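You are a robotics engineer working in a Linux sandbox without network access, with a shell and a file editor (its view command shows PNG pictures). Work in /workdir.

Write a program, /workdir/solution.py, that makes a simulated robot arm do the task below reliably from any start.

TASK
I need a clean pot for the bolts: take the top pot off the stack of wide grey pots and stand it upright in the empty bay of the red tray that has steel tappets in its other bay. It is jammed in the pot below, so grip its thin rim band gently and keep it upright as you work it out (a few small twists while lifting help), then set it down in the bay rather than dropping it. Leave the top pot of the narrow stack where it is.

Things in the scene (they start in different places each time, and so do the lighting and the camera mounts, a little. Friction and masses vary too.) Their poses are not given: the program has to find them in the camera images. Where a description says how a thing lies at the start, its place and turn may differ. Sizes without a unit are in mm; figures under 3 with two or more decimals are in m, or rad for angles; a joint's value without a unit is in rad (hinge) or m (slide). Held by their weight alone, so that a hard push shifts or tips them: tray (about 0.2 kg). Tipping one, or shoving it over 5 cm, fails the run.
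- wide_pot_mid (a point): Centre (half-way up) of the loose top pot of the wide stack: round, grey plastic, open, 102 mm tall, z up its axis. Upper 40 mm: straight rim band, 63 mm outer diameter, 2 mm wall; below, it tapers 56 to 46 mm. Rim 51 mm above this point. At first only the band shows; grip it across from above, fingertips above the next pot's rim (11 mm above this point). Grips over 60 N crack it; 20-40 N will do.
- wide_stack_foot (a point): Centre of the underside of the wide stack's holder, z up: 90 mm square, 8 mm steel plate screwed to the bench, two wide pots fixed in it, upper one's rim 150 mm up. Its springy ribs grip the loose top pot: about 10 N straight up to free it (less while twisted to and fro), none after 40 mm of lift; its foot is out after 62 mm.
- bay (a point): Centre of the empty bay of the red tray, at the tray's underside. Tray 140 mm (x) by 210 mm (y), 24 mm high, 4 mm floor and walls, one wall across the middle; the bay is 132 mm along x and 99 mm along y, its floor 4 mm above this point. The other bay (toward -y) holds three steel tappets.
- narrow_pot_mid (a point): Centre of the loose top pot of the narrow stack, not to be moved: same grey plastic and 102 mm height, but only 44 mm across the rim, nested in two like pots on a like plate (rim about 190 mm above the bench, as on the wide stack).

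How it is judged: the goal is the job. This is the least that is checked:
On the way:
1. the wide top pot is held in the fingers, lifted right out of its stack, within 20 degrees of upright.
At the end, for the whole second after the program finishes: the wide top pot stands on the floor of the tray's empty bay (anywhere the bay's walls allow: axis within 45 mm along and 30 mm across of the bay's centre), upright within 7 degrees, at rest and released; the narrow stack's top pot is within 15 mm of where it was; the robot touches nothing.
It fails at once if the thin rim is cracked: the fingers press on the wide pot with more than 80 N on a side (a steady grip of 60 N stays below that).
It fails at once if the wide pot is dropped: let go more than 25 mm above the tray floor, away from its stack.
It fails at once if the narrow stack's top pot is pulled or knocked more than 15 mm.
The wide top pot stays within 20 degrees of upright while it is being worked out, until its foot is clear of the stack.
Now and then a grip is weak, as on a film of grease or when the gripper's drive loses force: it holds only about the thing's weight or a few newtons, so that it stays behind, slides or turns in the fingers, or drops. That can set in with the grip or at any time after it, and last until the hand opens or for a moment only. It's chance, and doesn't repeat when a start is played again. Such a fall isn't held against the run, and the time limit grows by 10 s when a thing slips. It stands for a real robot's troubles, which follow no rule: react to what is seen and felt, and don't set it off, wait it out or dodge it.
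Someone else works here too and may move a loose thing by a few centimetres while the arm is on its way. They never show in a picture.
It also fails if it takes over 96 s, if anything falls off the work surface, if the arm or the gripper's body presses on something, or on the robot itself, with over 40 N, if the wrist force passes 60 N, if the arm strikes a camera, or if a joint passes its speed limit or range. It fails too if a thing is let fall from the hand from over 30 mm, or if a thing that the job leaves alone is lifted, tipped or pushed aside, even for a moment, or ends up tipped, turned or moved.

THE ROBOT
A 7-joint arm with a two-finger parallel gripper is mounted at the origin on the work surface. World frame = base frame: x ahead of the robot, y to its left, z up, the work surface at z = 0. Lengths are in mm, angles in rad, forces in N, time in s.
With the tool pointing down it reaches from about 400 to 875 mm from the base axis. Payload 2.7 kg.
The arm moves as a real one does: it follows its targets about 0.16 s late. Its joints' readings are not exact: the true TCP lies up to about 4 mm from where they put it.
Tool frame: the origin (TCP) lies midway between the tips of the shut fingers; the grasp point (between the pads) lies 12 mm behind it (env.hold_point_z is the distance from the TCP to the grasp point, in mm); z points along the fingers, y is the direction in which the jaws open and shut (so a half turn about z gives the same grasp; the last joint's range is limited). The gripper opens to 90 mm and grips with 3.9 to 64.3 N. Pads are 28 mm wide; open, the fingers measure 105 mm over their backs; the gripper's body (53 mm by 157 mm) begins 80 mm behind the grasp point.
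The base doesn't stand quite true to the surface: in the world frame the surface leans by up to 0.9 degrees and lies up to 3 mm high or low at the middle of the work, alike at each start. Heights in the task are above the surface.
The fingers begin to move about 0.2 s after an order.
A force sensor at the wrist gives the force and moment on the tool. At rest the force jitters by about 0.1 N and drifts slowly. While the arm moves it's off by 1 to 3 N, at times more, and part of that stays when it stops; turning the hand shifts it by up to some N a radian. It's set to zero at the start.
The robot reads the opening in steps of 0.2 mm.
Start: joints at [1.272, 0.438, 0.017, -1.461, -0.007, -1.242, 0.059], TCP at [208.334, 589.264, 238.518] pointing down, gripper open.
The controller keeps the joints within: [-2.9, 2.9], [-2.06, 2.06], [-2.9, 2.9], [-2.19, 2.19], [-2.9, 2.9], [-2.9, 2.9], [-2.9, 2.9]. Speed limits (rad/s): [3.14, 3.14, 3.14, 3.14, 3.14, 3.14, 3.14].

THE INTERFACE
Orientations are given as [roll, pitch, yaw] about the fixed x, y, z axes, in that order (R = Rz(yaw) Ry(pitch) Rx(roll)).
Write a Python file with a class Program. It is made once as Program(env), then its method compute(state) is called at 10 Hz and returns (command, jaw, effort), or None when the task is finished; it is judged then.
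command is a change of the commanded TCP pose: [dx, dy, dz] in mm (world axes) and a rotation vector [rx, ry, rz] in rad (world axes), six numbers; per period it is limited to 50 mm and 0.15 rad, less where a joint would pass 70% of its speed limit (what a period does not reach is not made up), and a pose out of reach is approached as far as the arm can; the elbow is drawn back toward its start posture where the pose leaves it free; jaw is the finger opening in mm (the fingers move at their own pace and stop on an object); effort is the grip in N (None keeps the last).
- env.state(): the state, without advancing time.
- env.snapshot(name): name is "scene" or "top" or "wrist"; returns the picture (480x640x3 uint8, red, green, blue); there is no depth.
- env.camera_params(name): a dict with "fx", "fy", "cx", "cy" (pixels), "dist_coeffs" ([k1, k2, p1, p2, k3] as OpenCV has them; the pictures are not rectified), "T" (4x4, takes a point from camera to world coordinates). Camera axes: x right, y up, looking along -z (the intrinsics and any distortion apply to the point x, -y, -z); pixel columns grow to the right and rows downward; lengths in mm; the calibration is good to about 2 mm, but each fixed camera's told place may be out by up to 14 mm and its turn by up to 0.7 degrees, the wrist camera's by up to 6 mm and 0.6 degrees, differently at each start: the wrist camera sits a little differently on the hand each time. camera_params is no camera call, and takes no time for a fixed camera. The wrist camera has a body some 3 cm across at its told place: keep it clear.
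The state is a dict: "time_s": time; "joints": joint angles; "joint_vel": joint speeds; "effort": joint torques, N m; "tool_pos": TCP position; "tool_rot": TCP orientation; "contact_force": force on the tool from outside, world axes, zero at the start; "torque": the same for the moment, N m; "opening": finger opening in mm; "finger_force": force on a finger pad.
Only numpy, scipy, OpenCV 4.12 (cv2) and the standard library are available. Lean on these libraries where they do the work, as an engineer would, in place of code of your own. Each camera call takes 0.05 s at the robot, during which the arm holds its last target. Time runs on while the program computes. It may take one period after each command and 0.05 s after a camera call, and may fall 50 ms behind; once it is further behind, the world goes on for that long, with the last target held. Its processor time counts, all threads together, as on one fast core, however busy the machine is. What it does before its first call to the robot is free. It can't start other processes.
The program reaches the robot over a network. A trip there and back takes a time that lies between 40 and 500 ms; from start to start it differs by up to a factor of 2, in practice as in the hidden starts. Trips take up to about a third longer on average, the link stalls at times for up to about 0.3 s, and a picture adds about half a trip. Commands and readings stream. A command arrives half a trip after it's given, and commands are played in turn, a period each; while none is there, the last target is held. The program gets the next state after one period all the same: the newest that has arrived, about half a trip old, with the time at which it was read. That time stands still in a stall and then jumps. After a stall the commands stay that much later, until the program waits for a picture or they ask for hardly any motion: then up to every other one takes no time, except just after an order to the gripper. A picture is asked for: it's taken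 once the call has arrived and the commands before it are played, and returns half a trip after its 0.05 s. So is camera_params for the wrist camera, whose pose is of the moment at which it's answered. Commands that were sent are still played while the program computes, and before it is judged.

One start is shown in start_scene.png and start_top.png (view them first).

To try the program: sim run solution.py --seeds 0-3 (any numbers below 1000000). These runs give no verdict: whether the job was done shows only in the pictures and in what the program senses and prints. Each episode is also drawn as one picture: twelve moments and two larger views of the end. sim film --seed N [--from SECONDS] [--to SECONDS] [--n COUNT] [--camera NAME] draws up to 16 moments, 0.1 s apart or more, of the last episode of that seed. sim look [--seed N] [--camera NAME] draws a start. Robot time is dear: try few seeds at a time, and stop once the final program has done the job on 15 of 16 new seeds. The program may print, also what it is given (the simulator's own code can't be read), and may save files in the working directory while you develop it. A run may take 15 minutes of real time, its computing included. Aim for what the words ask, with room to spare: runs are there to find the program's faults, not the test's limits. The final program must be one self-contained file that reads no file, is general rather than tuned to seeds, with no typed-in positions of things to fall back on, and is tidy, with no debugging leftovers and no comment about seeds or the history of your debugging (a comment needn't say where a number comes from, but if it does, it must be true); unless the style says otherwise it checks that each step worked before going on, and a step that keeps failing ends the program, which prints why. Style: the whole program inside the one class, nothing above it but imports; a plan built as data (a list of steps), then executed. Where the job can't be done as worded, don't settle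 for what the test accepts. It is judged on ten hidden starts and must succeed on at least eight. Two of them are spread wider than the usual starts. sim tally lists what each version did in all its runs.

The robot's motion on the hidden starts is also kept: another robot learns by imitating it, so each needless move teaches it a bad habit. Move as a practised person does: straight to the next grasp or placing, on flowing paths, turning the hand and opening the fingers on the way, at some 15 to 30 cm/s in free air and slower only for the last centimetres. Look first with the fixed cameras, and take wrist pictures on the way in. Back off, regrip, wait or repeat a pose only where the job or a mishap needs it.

```bash
cd /workdir; ls -la; sim --help; nproc; python3 -c "import cv2,scipy,numpy;print(cv2.__version__,scipy.__version__,numpy.__version__)"
```

View /workdir/start_scene.png

View /workdir/start_top.png

```text
total 848
drwxr-xr-x  3 agent agent   4096 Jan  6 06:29 .
drwxr-xr-x 23 root  root    4096 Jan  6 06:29 ..
drwxr-xr-x  2 agent agent   4096 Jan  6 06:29 pics
-rw-r--r--  1 agent agent 461077 Jan  1  1970 start_scene.png
-rw-r--r--  1 agent agent 391350 Jan  1  1970 start_top.png
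usage: sim [-h] {run,look,film,tally} ...

positional arguments:
  {run,look,film,tally}

options:
  -h, --help            show this help message and exit
4
4.12.0 1.16.1 2.3.5
```

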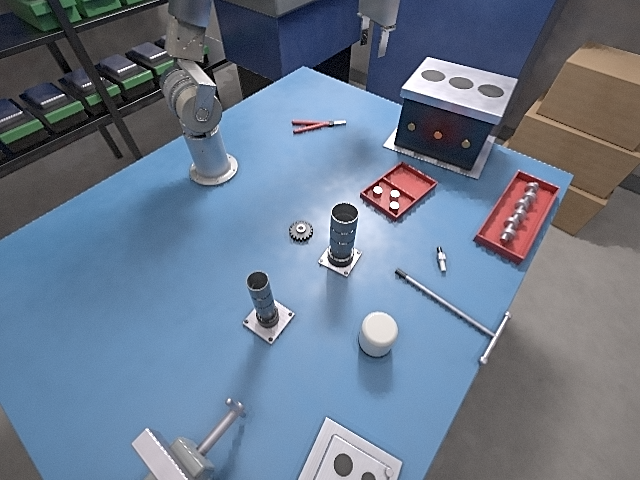

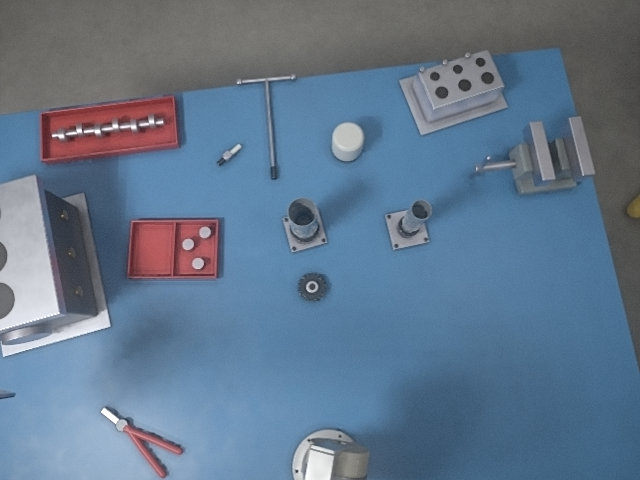

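```bash
cd /workdir; sim run -h; sim look -h; sim film -h; sim tally; for s in 0 1 2; do sim look --seed $s; done; ls pics
```

```text
usage: sim run [-h] [--seeds SEEDS] [--film] program

positional arguments:
  program

options:
  -h, --help     show this help message and exit
  --seeds SEEDS
  --film
usage: sim look [-h] [--seed SEED] [--camera CAMERA]

options:
  -h, --help       show this help message and exit
  --seed SEED
  --camera CAMERA
usage: sim film [-h] [--seed SEED] [--from START] [--to STOP] [--n N]
                [--camera CAMERA]

options:
  -h, --help       show this help message and exit
  --seed SEED
  --from START
  --to STOP
  --n N
  --camera CAMERA
no runs yet
picture: /workdir/pics/look_1.png
picture: /workdir/pics/look_2.png
picture: /workdir/pics/look_3.png
look_1.png
look_2.png
look_3.png
```

View /workdir/pics/look_1.png

View /workdir/pics/look_2.png

View /workdir/pics/look_3.png

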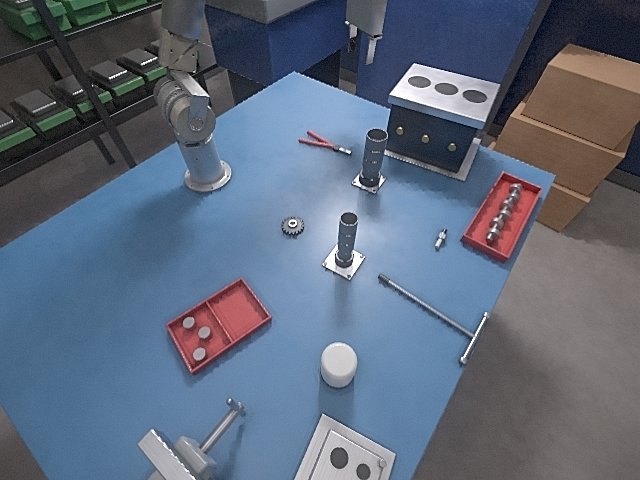

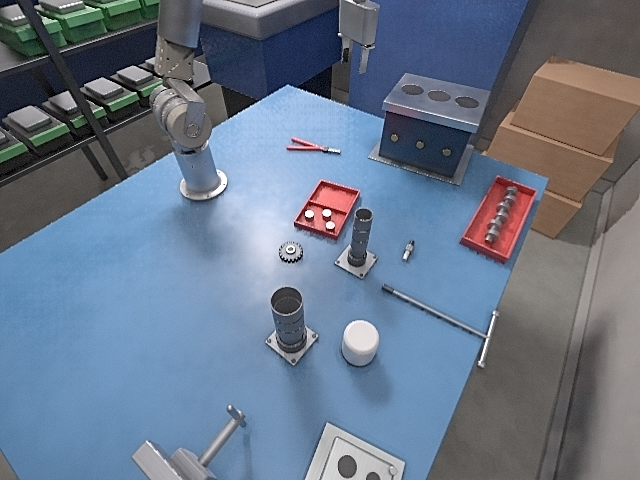

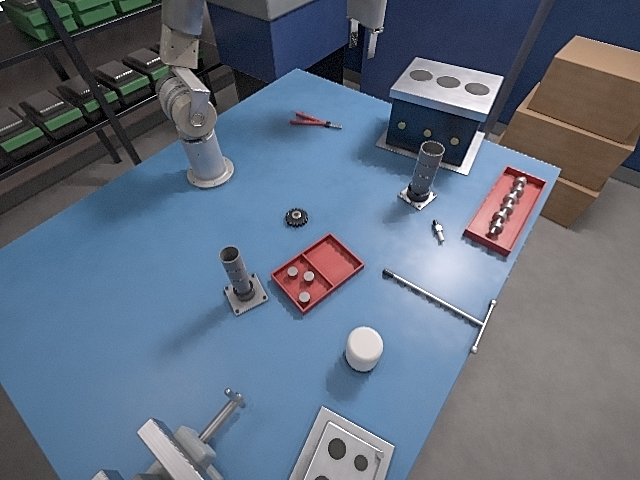

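```bash
cd /workdir; mkdir -p data; cat > probe.py <<'E'
import numpy as np, pickle, glob, time
class Program:
    def __init__(s, env):
        s.env=env
        d={}
        print(env.state(), env.hold_point_z, [a for a in dir(env) if not a.startswith('_')])
        for n in ('top','scene','wrist'):
            d[n]=(env.snapshot(n),env.camera_params(n)); print(n,env.state()['time_s'],d[n][1])
        d['state']=env.state()
        pickle.dump(d,open('/workdir/data/start_%d.pkl'%time.time_ns(),'wb'))
    def compute(s,st): return None
E
sim run probe.py --seeds 0-2; ls data pics
```

```text
seed 0: ran (4.22 s)
  peaks (forces smoothed over 0.04 s; joint_speed as a share of its limit): {'wrist_N': 0.03, 'joint_speed': 0.0}
  printed:
    {'time_s': 0.0, 'joints': array([ 1.2720917 ,  0.43924939,  0.01656183, -1.46224543, -0.00727796,
           -1.24181134,  0.05850779]), 'joint_vel': array([-2.44583097e-03, -8.91280840e-04, -1.84481336e-03,  3.89408201e-06,
            1.32207623e-03,  1.92948662e-03,  2.80423607e-04]), 'effort': array([ 3.54430699e-02, -3.63817336e+01, -9.35918442e-01,  1.53844728e+01,
           -5.27604237e-01,  3.85705618e-03,  4.36837049e-02]), 'tool_pos': array([208.1489535 , 588.88379825, 237.63327773]), 'tool_rot': array([-3.14153047e+00,  1.65869112e-03,  1.23093677e+00]), 'contact_force': array([0., 0., 0.]), 'torque': array([-0.00399036, -0.00258111, -0.00600214]), 'finger_force': 0.0, 'opening': 89.528} 11.5 ['Unreachable', 'camera_params', 'hold_point_z', 'snapshot', 'state']
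    top 0.525 {'fx': 526.1096798147988, 'fy': 526.1096798147988, 'cx': 319.01969877590784, 'cy': 232.58151718526287, 'dist_coeffs': array([-0.02467274,  0.        ,  0.        ,  0.        ,  0.        ]), 'T': array([[-3.09709063e-02,  9.77053631e-01, -2.10729696e-01,
             2.67863226e+02],
           [-9.99518815e-01, -2.99129279e-02,  8.20704797e-03,
            -3.58610346e+01],
           [ 1.71518381e-03,  2.10882476e-01,  9.77509918e-01,
             1.22275627e+03],
           [ 0.00000000e+00,  0.00000000e+00,  0.00000000e+00,
             1.00000000e+00]])}
    scene 1.3583 {'fx': 323.5712107836247, 'fy': 323.5712107836247, 'cx': 316.4993236755086, 'cy': 236.08800733287308, 'dist_coeffs': array([-0.00626644,  0.        ,  0.        ,  0.        ,  0.        ]), 'T': array([[ 7.94900402e-01, -4.82568179e-01,  3.67778878e-01,
             8.01851862e+02],
           [ 6.06739936e-01,  6.32197710e-01, -4.81863783e-01,
            -4.39133456e+02],
           [ 2.31636770e-05,  6.06179848e-01,  7.95327600e-01,
             7.77872790e+02],
           [ 0.00000000e+00,  0.00000000e+00,  0.00000000e+00,
             1.00000000e+00]])}
    wrist 2.625 {'fx': 534.641378057623, 'fy': 534.641378057623, 'cx': 320.78812312136506, 'cy': 250.56628749301845, 'dist_coeffs': array([-0.08356152,  0.        ,  0.        ,  0.        ,  0.        ]), 'T': array([[ 9.42825456e-01,  3.20689599e-01,  9.07653031e-02,
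             2.37641200e+02],
           [-3.33285744e-01,  9.07904190e-01,  2.54225480e-01,
             6.63775893e+02],
           [-8.78731650e-04, -2.69941036e-01,  9.62876454e-01,
             4.17224934e+02],
           [ 0.00000000e+00,  0.00000000e+00,  0.00000000e+00,
             1.00000000e+00]])}
seed 1: ran (3.72 s)
  peaks (forces smoothed over 0.04 s; joint_speed as a share of its limit): {'wrist_N': 0.03, 'joint_speed': 0.0}
  printed:
    {'time_s': 0.0, 'joints': array([ 1.27209666,  0.43925394,  0.01655491, -1.46225037, -0.00727656,
           -1.24179822,  0.05849798]), 'joint_vel': array([-2.12027582e-03, -6.44873238e-05,  2.40268586e-03,  1.92986238e-03,
            1.60153496e-03,  2.39601227e-04,  9.18245485e-04]), 'effort': array([ 4.18111610e-02, -3.63343489e+01, -9.13138916e-01,  1.54408789e+01,
           -4.85394596e-01,  2.20560797e-02,  4.29417888e-02]), 'tool_pos': array([208.14973416, 588.88504335, 237.62863291]), 'tool_rot': array([-3.14153176e+00,  1.65502012e-03,  1.23094485e+00]), 'contact_force': array([0., 0., 0.]), 'torque': array([ 0.00592297, -0.01355148,  0.00400934]), 'finger_force': 0.0, 'opening': 89.528} 11.5 ['Unreachable', 'camera_params', 'hold_point_z', 'snapshot', 'state']
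    top 0.4417 {'fx': 526.1096798147988, 'fy': 526.1096798147988, 'cx': 319.01969877590784, 'cy': 232.58151718526287, 'dist_coeffs': array([-0.02467274,  0.        ,  0.        ,  0.        ,  0.        ]), 'T': array([[-3.94975748e-02,  9.74882523e-01, -2.19189436e-01,
             2.40431377e+02],
           [-9.99166316e-01, -4.08002682e-02, -1.41805199e-03,
            -2.22008766e+01],
           [-1.03254219e-02,  2.18950691e-01,  9.75681290e-01,
             1.23734152e+03],
           [ 0.00000000e+00,  0.00000000e+00,  0.00000000e+00,
             1.00000000e+00]])}
    scene 1.0833 {'fx': 323.5712107836247, 'fy': 323.5712107836247, 'cx': 316.4993236755086, 'cy': 236.08800733287308, 'dist_coeffs': array([-0.00626644,  0.        ,  0.        ,  0.        ,  0.        ]), 'T': array([[ 8.07050149e-01, -4.57077212e-01,  3.73832155e-01,
             8.08205467e+02],
           [ 5.90419773e-01,  6.15392111e-01, -5.22204023e-01,
            -4.58423111e+02],
           [ 8.63419962e-03,  6.42162730e-01,  7.66519718e-01,
             7.31938857e+02],
           [ 0.00000000e+00,  0.00000000e+00,  0.00000000e+00,
             1.00000000e+00]])}
    wrist 2.2 {'fx': 534.641378057623, 'fy': 534.641378057623, 'cx': 320.78812312136506, 'cy': 250.56628749301845, 'dist_coeffs': array([-0.08356152,  0.        ,  0.        ,  0.        ,  0.        ]), 'T': array([[ 9.42825554e-01,  3.20689236e-01,  9.07655751e-02,
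             2.37640865e+02],
           [-3.33285468e-01,  9.07904276e-01,  2.54225534e-01,
             6.63776118e+02],
           [-8.79061411e-04, -2.69941177e-01,  9.62876414e-01,
             4.17230214e+02],
           [ 0.00000000e+00,  0.00000000e+00,  0.00000000e+00,
             1.00000000e+00]])}
seed 2: ran (3.92 s)
  peaks (forces smoothed over 0.04 s; joint_speed as a share of its limit): {'wrist_N': 0.03, 'joint_speed': 0.0}
  printed:
    {'time_s': 0.0, 'joints': array([ 1.27210333,  0.43925411,  0.0165581 , -1.46224589, -0.00728196,
           -1.24179424,  0.05850129]), 'joint_vel': array([ 0.00116828,  0.00082378,  0.00133315, -0.00161915,  0.00132671,
           -0.00089636,  0.00023006]), 'effort': array([ 3.45882328e-02, -3.63778426e+01, -9.83959015e-01,  1.53839559e+01,
           -5.14622708e-01,  7.07298460e-03, -7.57028039e-03]), 'tool_pos': array([208.14675237, 588.89013195, 237.63045289]), 'tool_rot': array([-3.14153503e+00,  1.64650509e-03,  1.23095283e+00]), 'contact_force': array([0., 0., 0.]), 'torque': array([ 0.00149168,  0.00778219, -0.00423847]), 'finger_force': 0.0, 'opening': 89.528} 11.5 ['Unreachable', 'camera_params', 'hold_point_z', 'snapshot', 'state']
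    top 0.4917 {'fx': 526.1096798147988, 'fy': 526.1096798147988, 'cx': 319.01969877590784, 'cy': 232.58151718526287, 'dist_coeffs': array([-0.02467274,  0.        ,  0.        ,  0.        ,  0.        ]), 'T': array([[-1.04400755e-01,  9.70373280e-01, -2.17890294e-01,
             2.58843179e+02],
           [-9.94524862e-01, -1.00859070e-01,  2.73449557e-02,
            -9.00557420e+00],
           [ 4.55860201e-03,  2.19552149e-01,  9.75590115e-01,
             1.25156782e+03],
           [ 0.00000000e+00,  0.00000000e+00,  0.00000000e+00,
             1.00000000e+00]])}
    scene 1.225 {'fx': 323.5712107836247, 'fy': 323.5712107836247, 'cx': 316.4993236755086, 'cy': 236.08800733287308, 'dist_coeffs': array([-0.00626644,  0.        ,  0.        ,  0.        ,  0.        ]), 'T': array([[ 7.85467106e-01, -4.88656637e-01,  3.79810633e-01,
             8.18644470e+02],
           [ 6.18796571e-01,  6.31462493e-01, -4.67274998e-01,
            -4.26633247e+02],
           [-1.14991402e-02,  6.02054657e-01,  7.98372068e-01,
             7.55688452e+02],
           [ 0.00000000e+00,  0.00000000e+00,  0.00000000e+00,
             1.00000000e+00]])}
    wrist 2.3917 {'fx': 534.641378057623, 'fy': 534.641378057623, 'cx': 320.78812312136506, 'cy': 250.56628749301845, 'dist_coeffs': array([-0.08356152,  0.        ,  0.        ,  0.        ,  0.        ]), 'T': array([[ 9.42825418e-01,  3.20689612e-01,  9.07656574e-02,
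             2.37642510e+02],
           [-3.33285852e-01,  9.07904153e-01,  2.54225470e-01,
             6.63768500e+02],
           [-8.79049884e-04, -2.69941145e-01,  9.62876423e-01,
             4.17238375e+02],
           [ 0.00000000e+00,  0.00000000e+00,  0.00000000e+00,
             1.00000000e+00]])}
3 run
data:
start_1799217029994814455.pkl
start_1799217030077990160.pkl
start_1799217030320864295.pkl

pics:
look_1.png
look_2.png
look_3.png
```

```bash
cd /workdir; cat > probe.py <<'E'
import numpy as np, pickle, glob, time
class Program:
    def __init__(s, env):
        d={}
        for n in ('top','scene'):
            d[n]=(env.snapshot(n),env.camera_params(n))
        d['state']=env.state()
        pickle.dump(d,open('/workdir/data/start_%d.pkl'%time.time_ns(),'wb'))
    def compute(s,st): return None
E
sim run probe.py --seeds 3-11 | tail -3
cat > v.py <<'E'
import pickle,glob,cv2,numpy as np
fs=sorted(glob.glob('data/start_*.pkl'))
D=[pickle.load(open(f,'rb')) for f in fs]
for n in ('top','scene'):
    ims=[d[n][0][:,:,::-1] for d in D]
    cv2.imwrite(f'pics/all_{n}.png',np.vstack([np.hstack(ims[i:i+3]) for i in range(0,12,3)]))
cv2.imwrite('pics/w.png',np.hstack([d['wrist'][0][:,:,::-1] for d in D[:3]]))
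E
python3 v.py
```

View /workdir/pics/all_top.png

View /workdir/pics/all_scene.png

View /workdir/pics/w.png

```text
seed 11: ran (2.44 s)
  peaks (forces smoothed over 0.04 s; joint_speed as a share of its limit): {'wrist_N': 0.03, 'joint_speed': 0.0}
9 run
```

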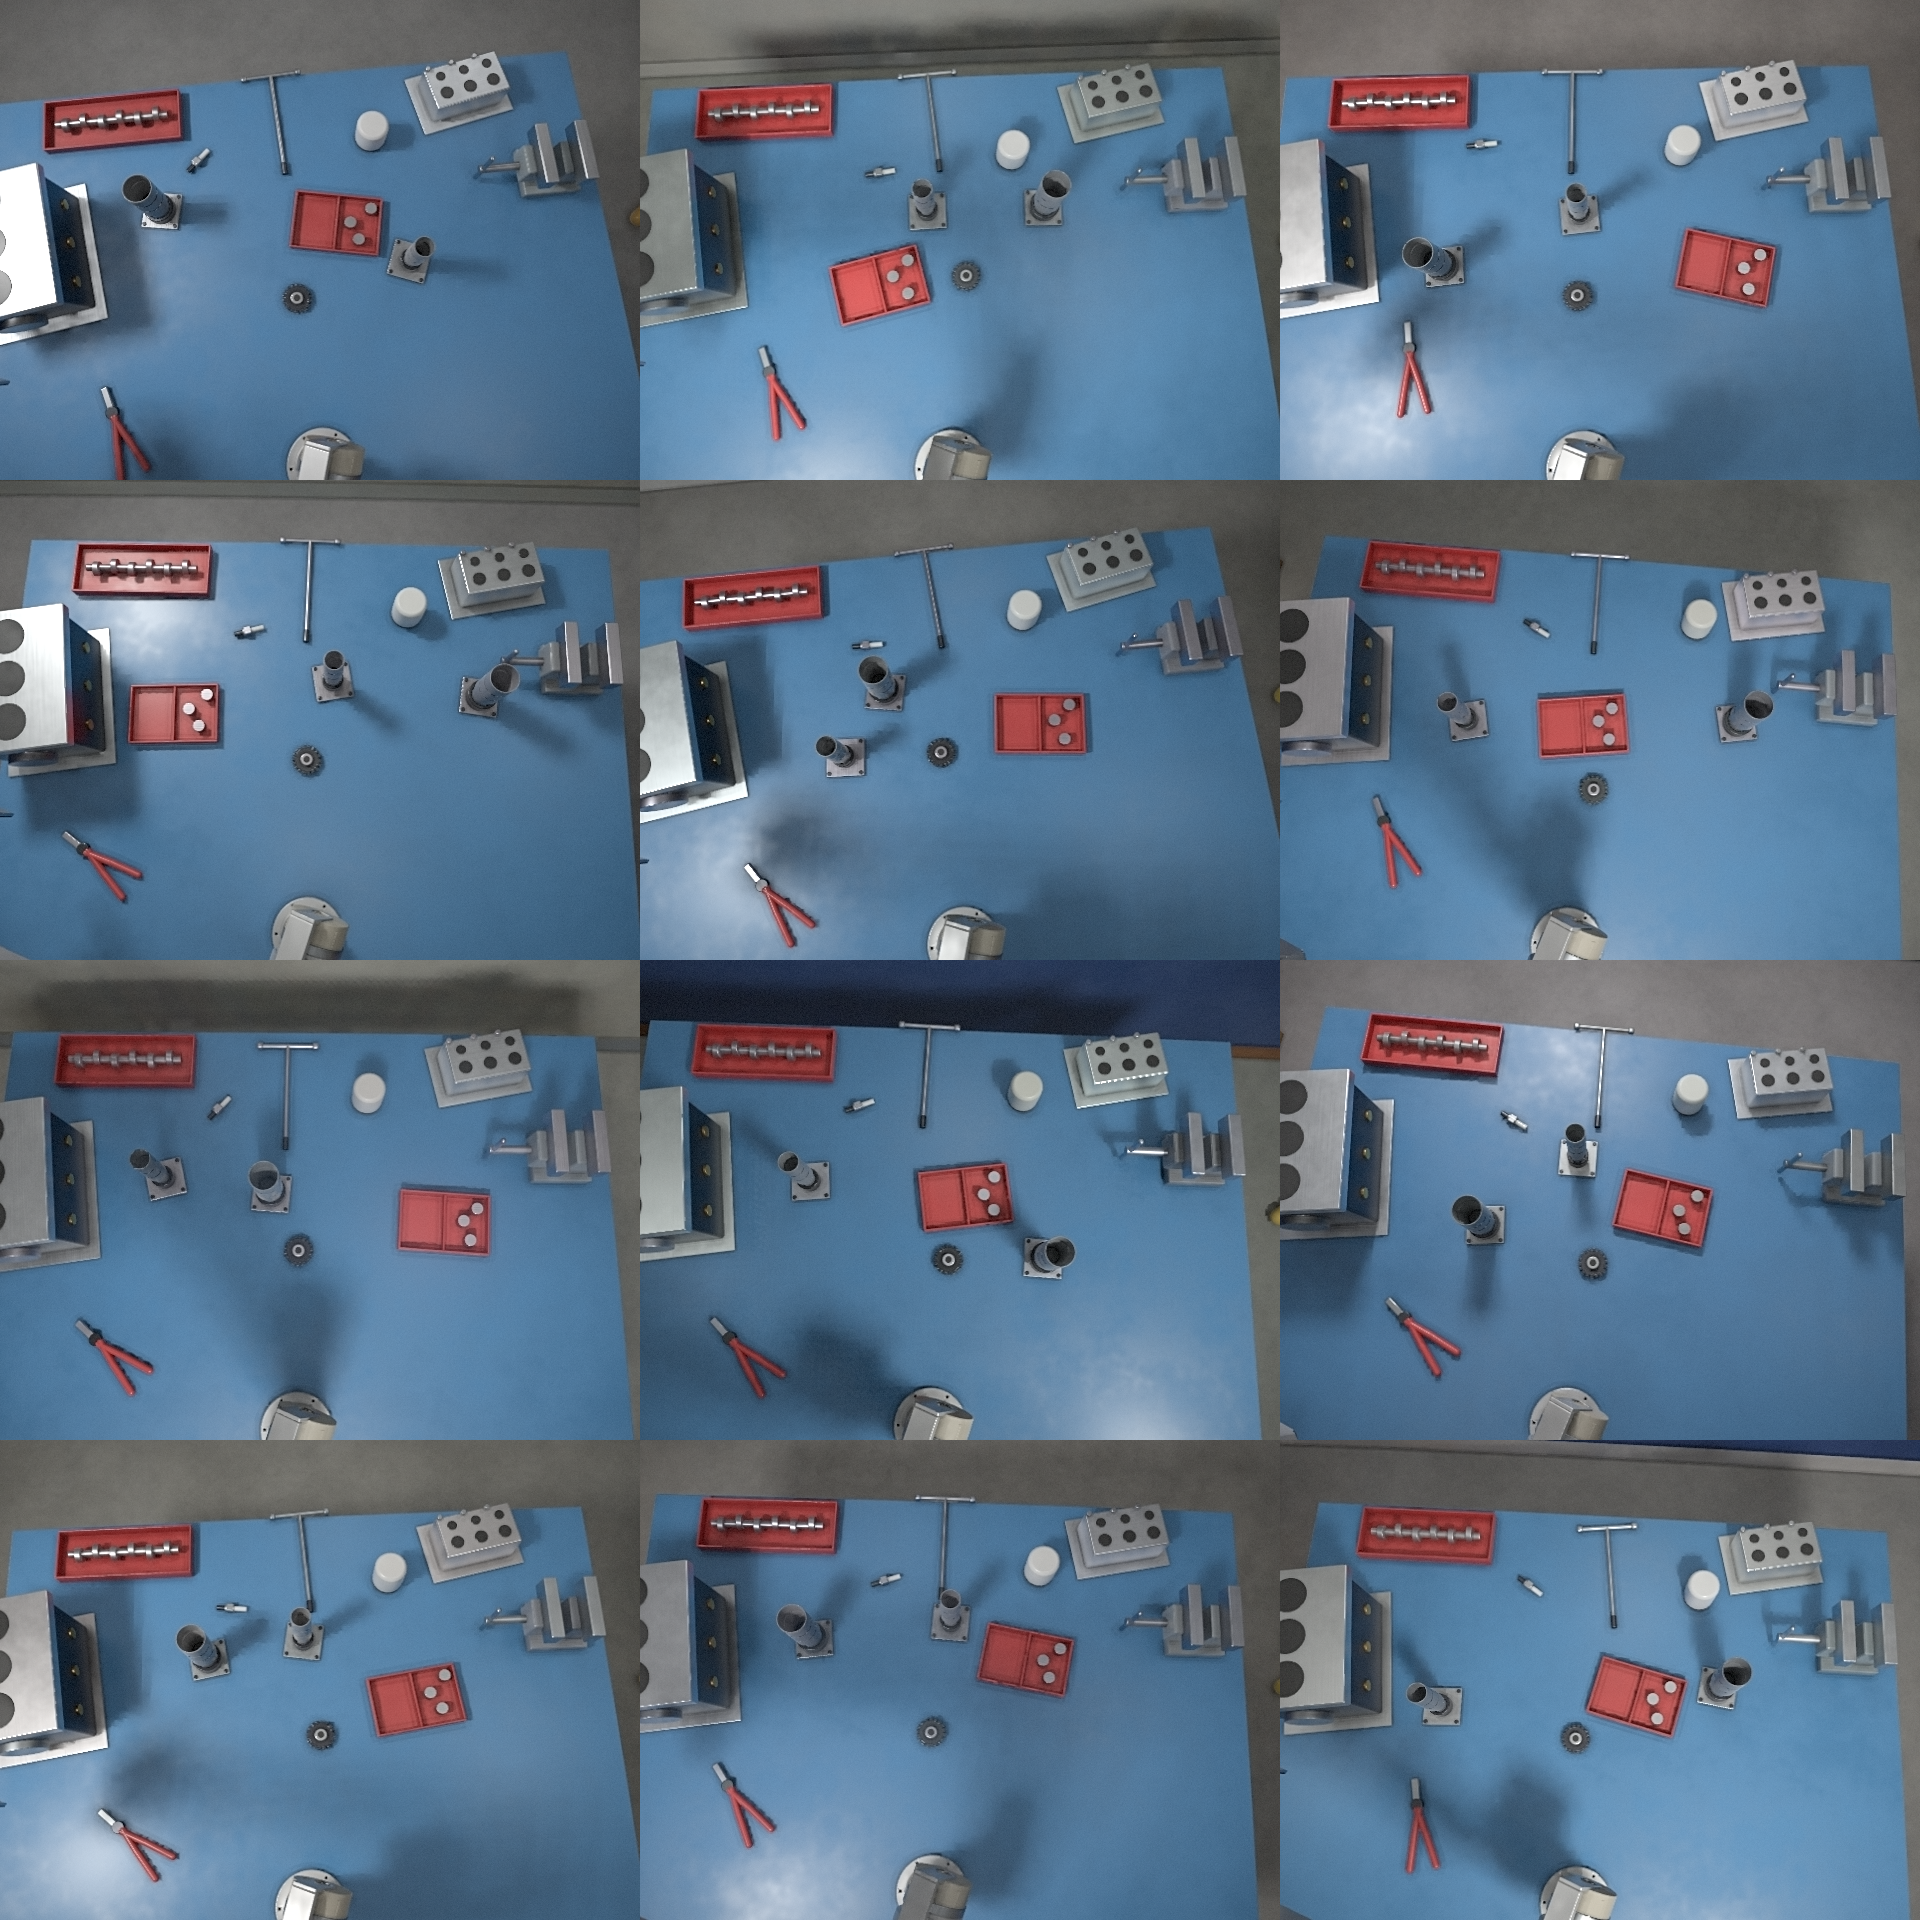

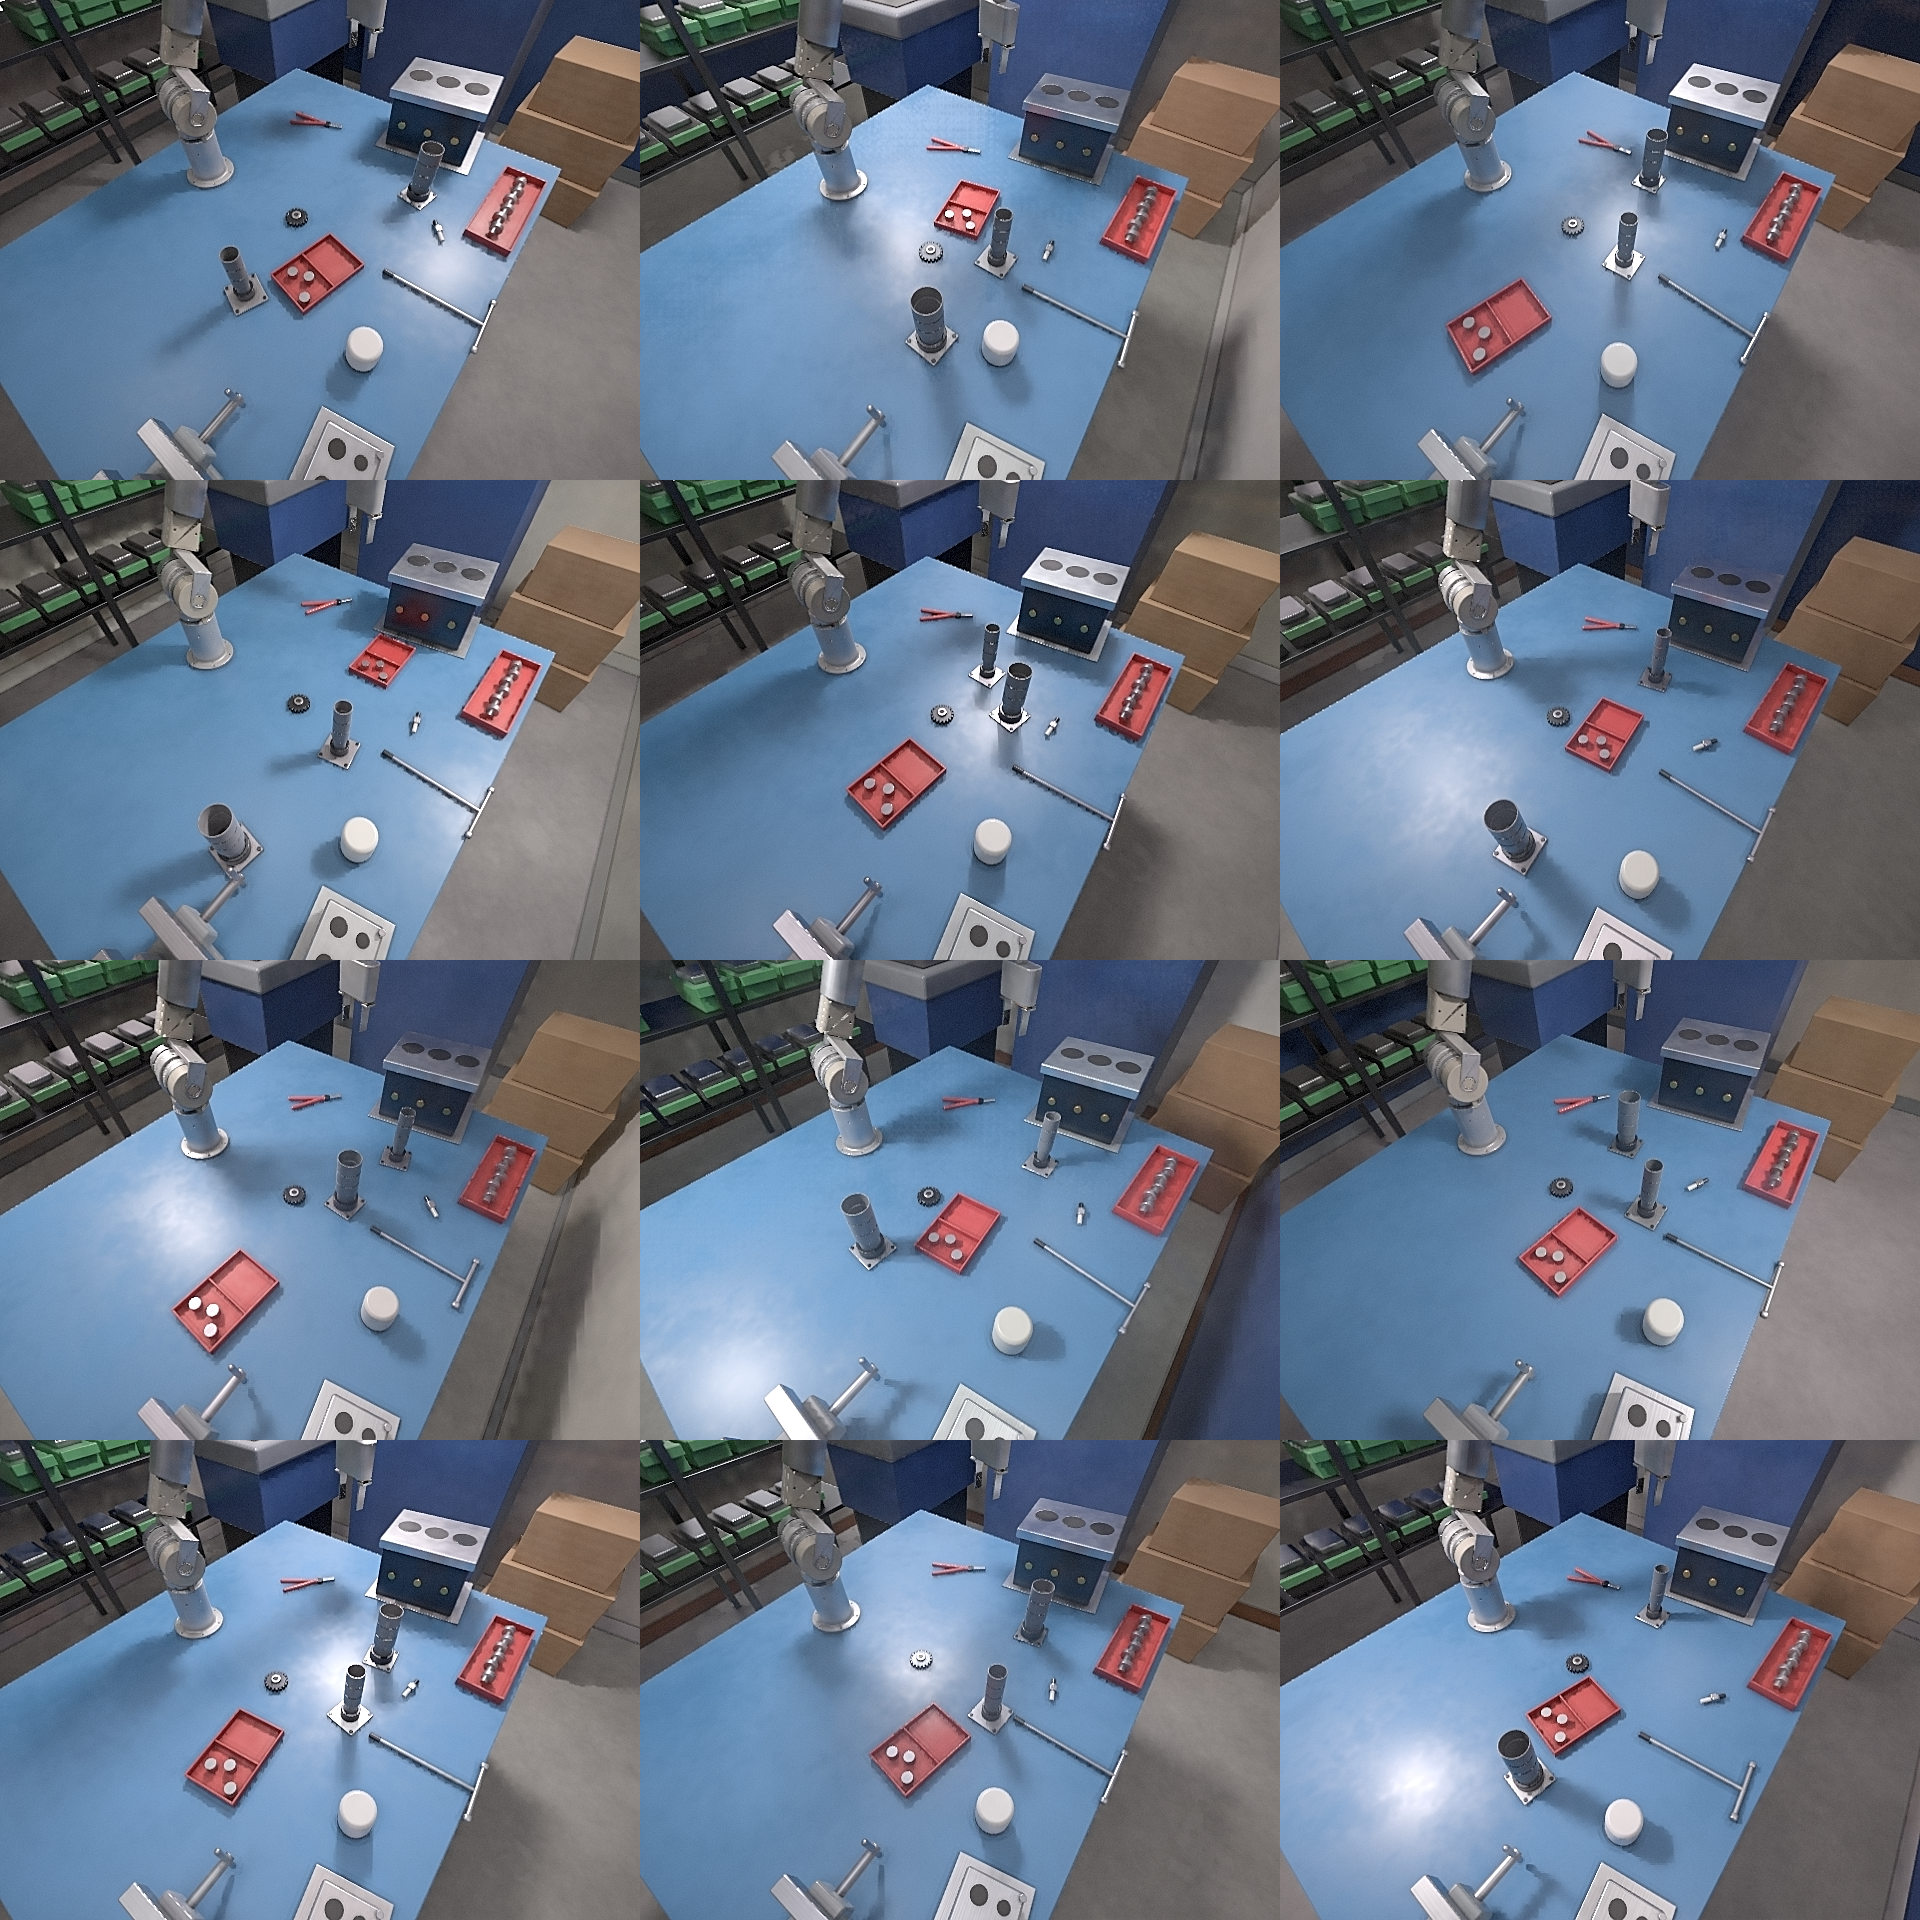

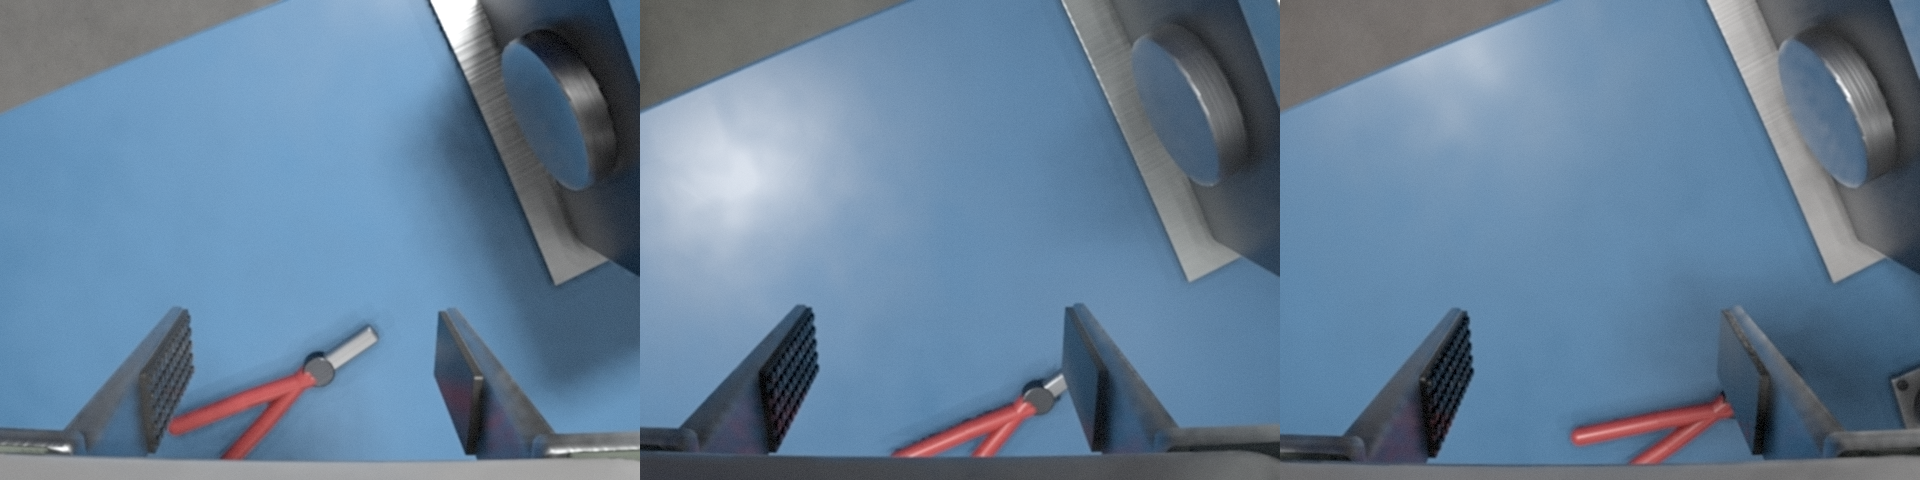

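```bash
cd /workdir; cat > u.py <<'E'
import pickle,glob,cv2,numpy as np
from scipy.spatial.transform import Rotation as Rot
def load(p='data/start_*.pkl'): return [pickle.load(open(f,'rb')) for f in sorted(glob.glob(p))]
def proj(c,P):
    T=c['T']; q=(np.asarray(P,float)-T[:3,3])@T[:3,:3]; x=q[...,0]/-q[...,2]; y=q[...,1]/q[...,2]
    k=1+c['dist_coeffs'][0]*(x*x+y*y); return np.stack([c['fx']*x*k+c['cx'],c['fy']*y*k+c['cy']],-1)
def ray(c,uv):
    K=np.array([[c['fx'],0,c['cx']],[0,c['fy'],c['cy']],[0,0,1]])
    n=cv2.undistortPoints(np.array(uv,float).reshape(-1,1,2),K,c['dist_coeffs']).reshape(-1,2)
    return np.c_[n[:,0],-n[:,1],-np.ones(len(n))]@c['T'][:3,:3].T
def tri(c1,u1,c2,u2):
    a,b=ray(c1,u1)[0],ray(c2,u2)[0];o1,o2=c1['T'][:3,3],c2['T'][:3,3]
    t=np.linalg.lstsq(np.c_[a,-b],o2-o1,rcond=None)[0];return (o1+a*t[0]+o2+b*t[1])/2
def ortho(im,c,z,s=1.5):
    X,Y=np.meshgrid(np.arange(950,100,-s),np.arange(750,-600,-s),indexing='ij')
    uv=proj(c,np.stack([X,Y,X*0+z],-1)).astype('f4');return cv2.remap(im,uv[...,0],uv[...,1],cv2.INTER_LINEAR)
E
cat > v.py <<'E'
from u import *
D=load()
d=D[0]
print('block corner',tri(d['top'][1],(36,165),d['scene'][1],(495,113)),tri(d['top'][1],(61,300),d['scene'][1],(390,88)))
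d=D[3]
print('block corner',tri(d['top'][1],(65,605-480),d['scene'][1],(492,595-480)),tri(d['top'][1],(73,739-480),d['scene'][1],(388,574-480)))
st=D[0]['state'];R=Rot.from_euler('xyz',st['tool_rot']).as_matrix();H=np.eye(4);H[:3,:3]=R;H[:3,3]=st['tool_pos']
print(np.round(np.linalg.inv(H)@D[0]['wrist'][1]['T'],4))
cv2.imwrite('pics/o.png',np.vstack([np.hstack([ortho(*D[i][n],0) for n in('top','scene')]) for i in (0,3)])[:,:,::-1])
pts=[(0,150,200),(0,415,255),(3,490,210),(5,180,235),(6,155,210),(6,268,225),(7,405,295),(10,165,190)]
cs=[cv2.resize(D[i]['top'][0][v-45:v+45,u-45:u+45],None,fx=5,fy=5,interpolation=cv2.INTER_CUBIC) for i,u,v in pts]
cv2.imwrite('pics/z.png',np.vstack([np.hstack(cs[:4]),np.hstack(cs[4:])])[:,:,::-1])
E
python3 v.py
```

View /workdir/pics/o.png

View /workdir/pics/z.png

```text
block corner [694.76083268 531.74554102 227.68442418] [400.25253579 467.99048905 236.14832997]
block corner [689.89032303 515.99461063 224.49052538] [398.01079397 462.01828361 216.90539916]
[[ 1.000000e-04  9.633000e-01  2.683000e-01  8.013360e+01]
 [ 1.000000e+00 -3.000000e-04  8.000000e-04  2.835300e+00]
 [ 8.000000e-04  2.683000e-01 -9.633000e-01 -1.797391e+02]
 [ 0.000000e+00  0.000000e+00  0.000000e+00  1.000000e+00]]
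```

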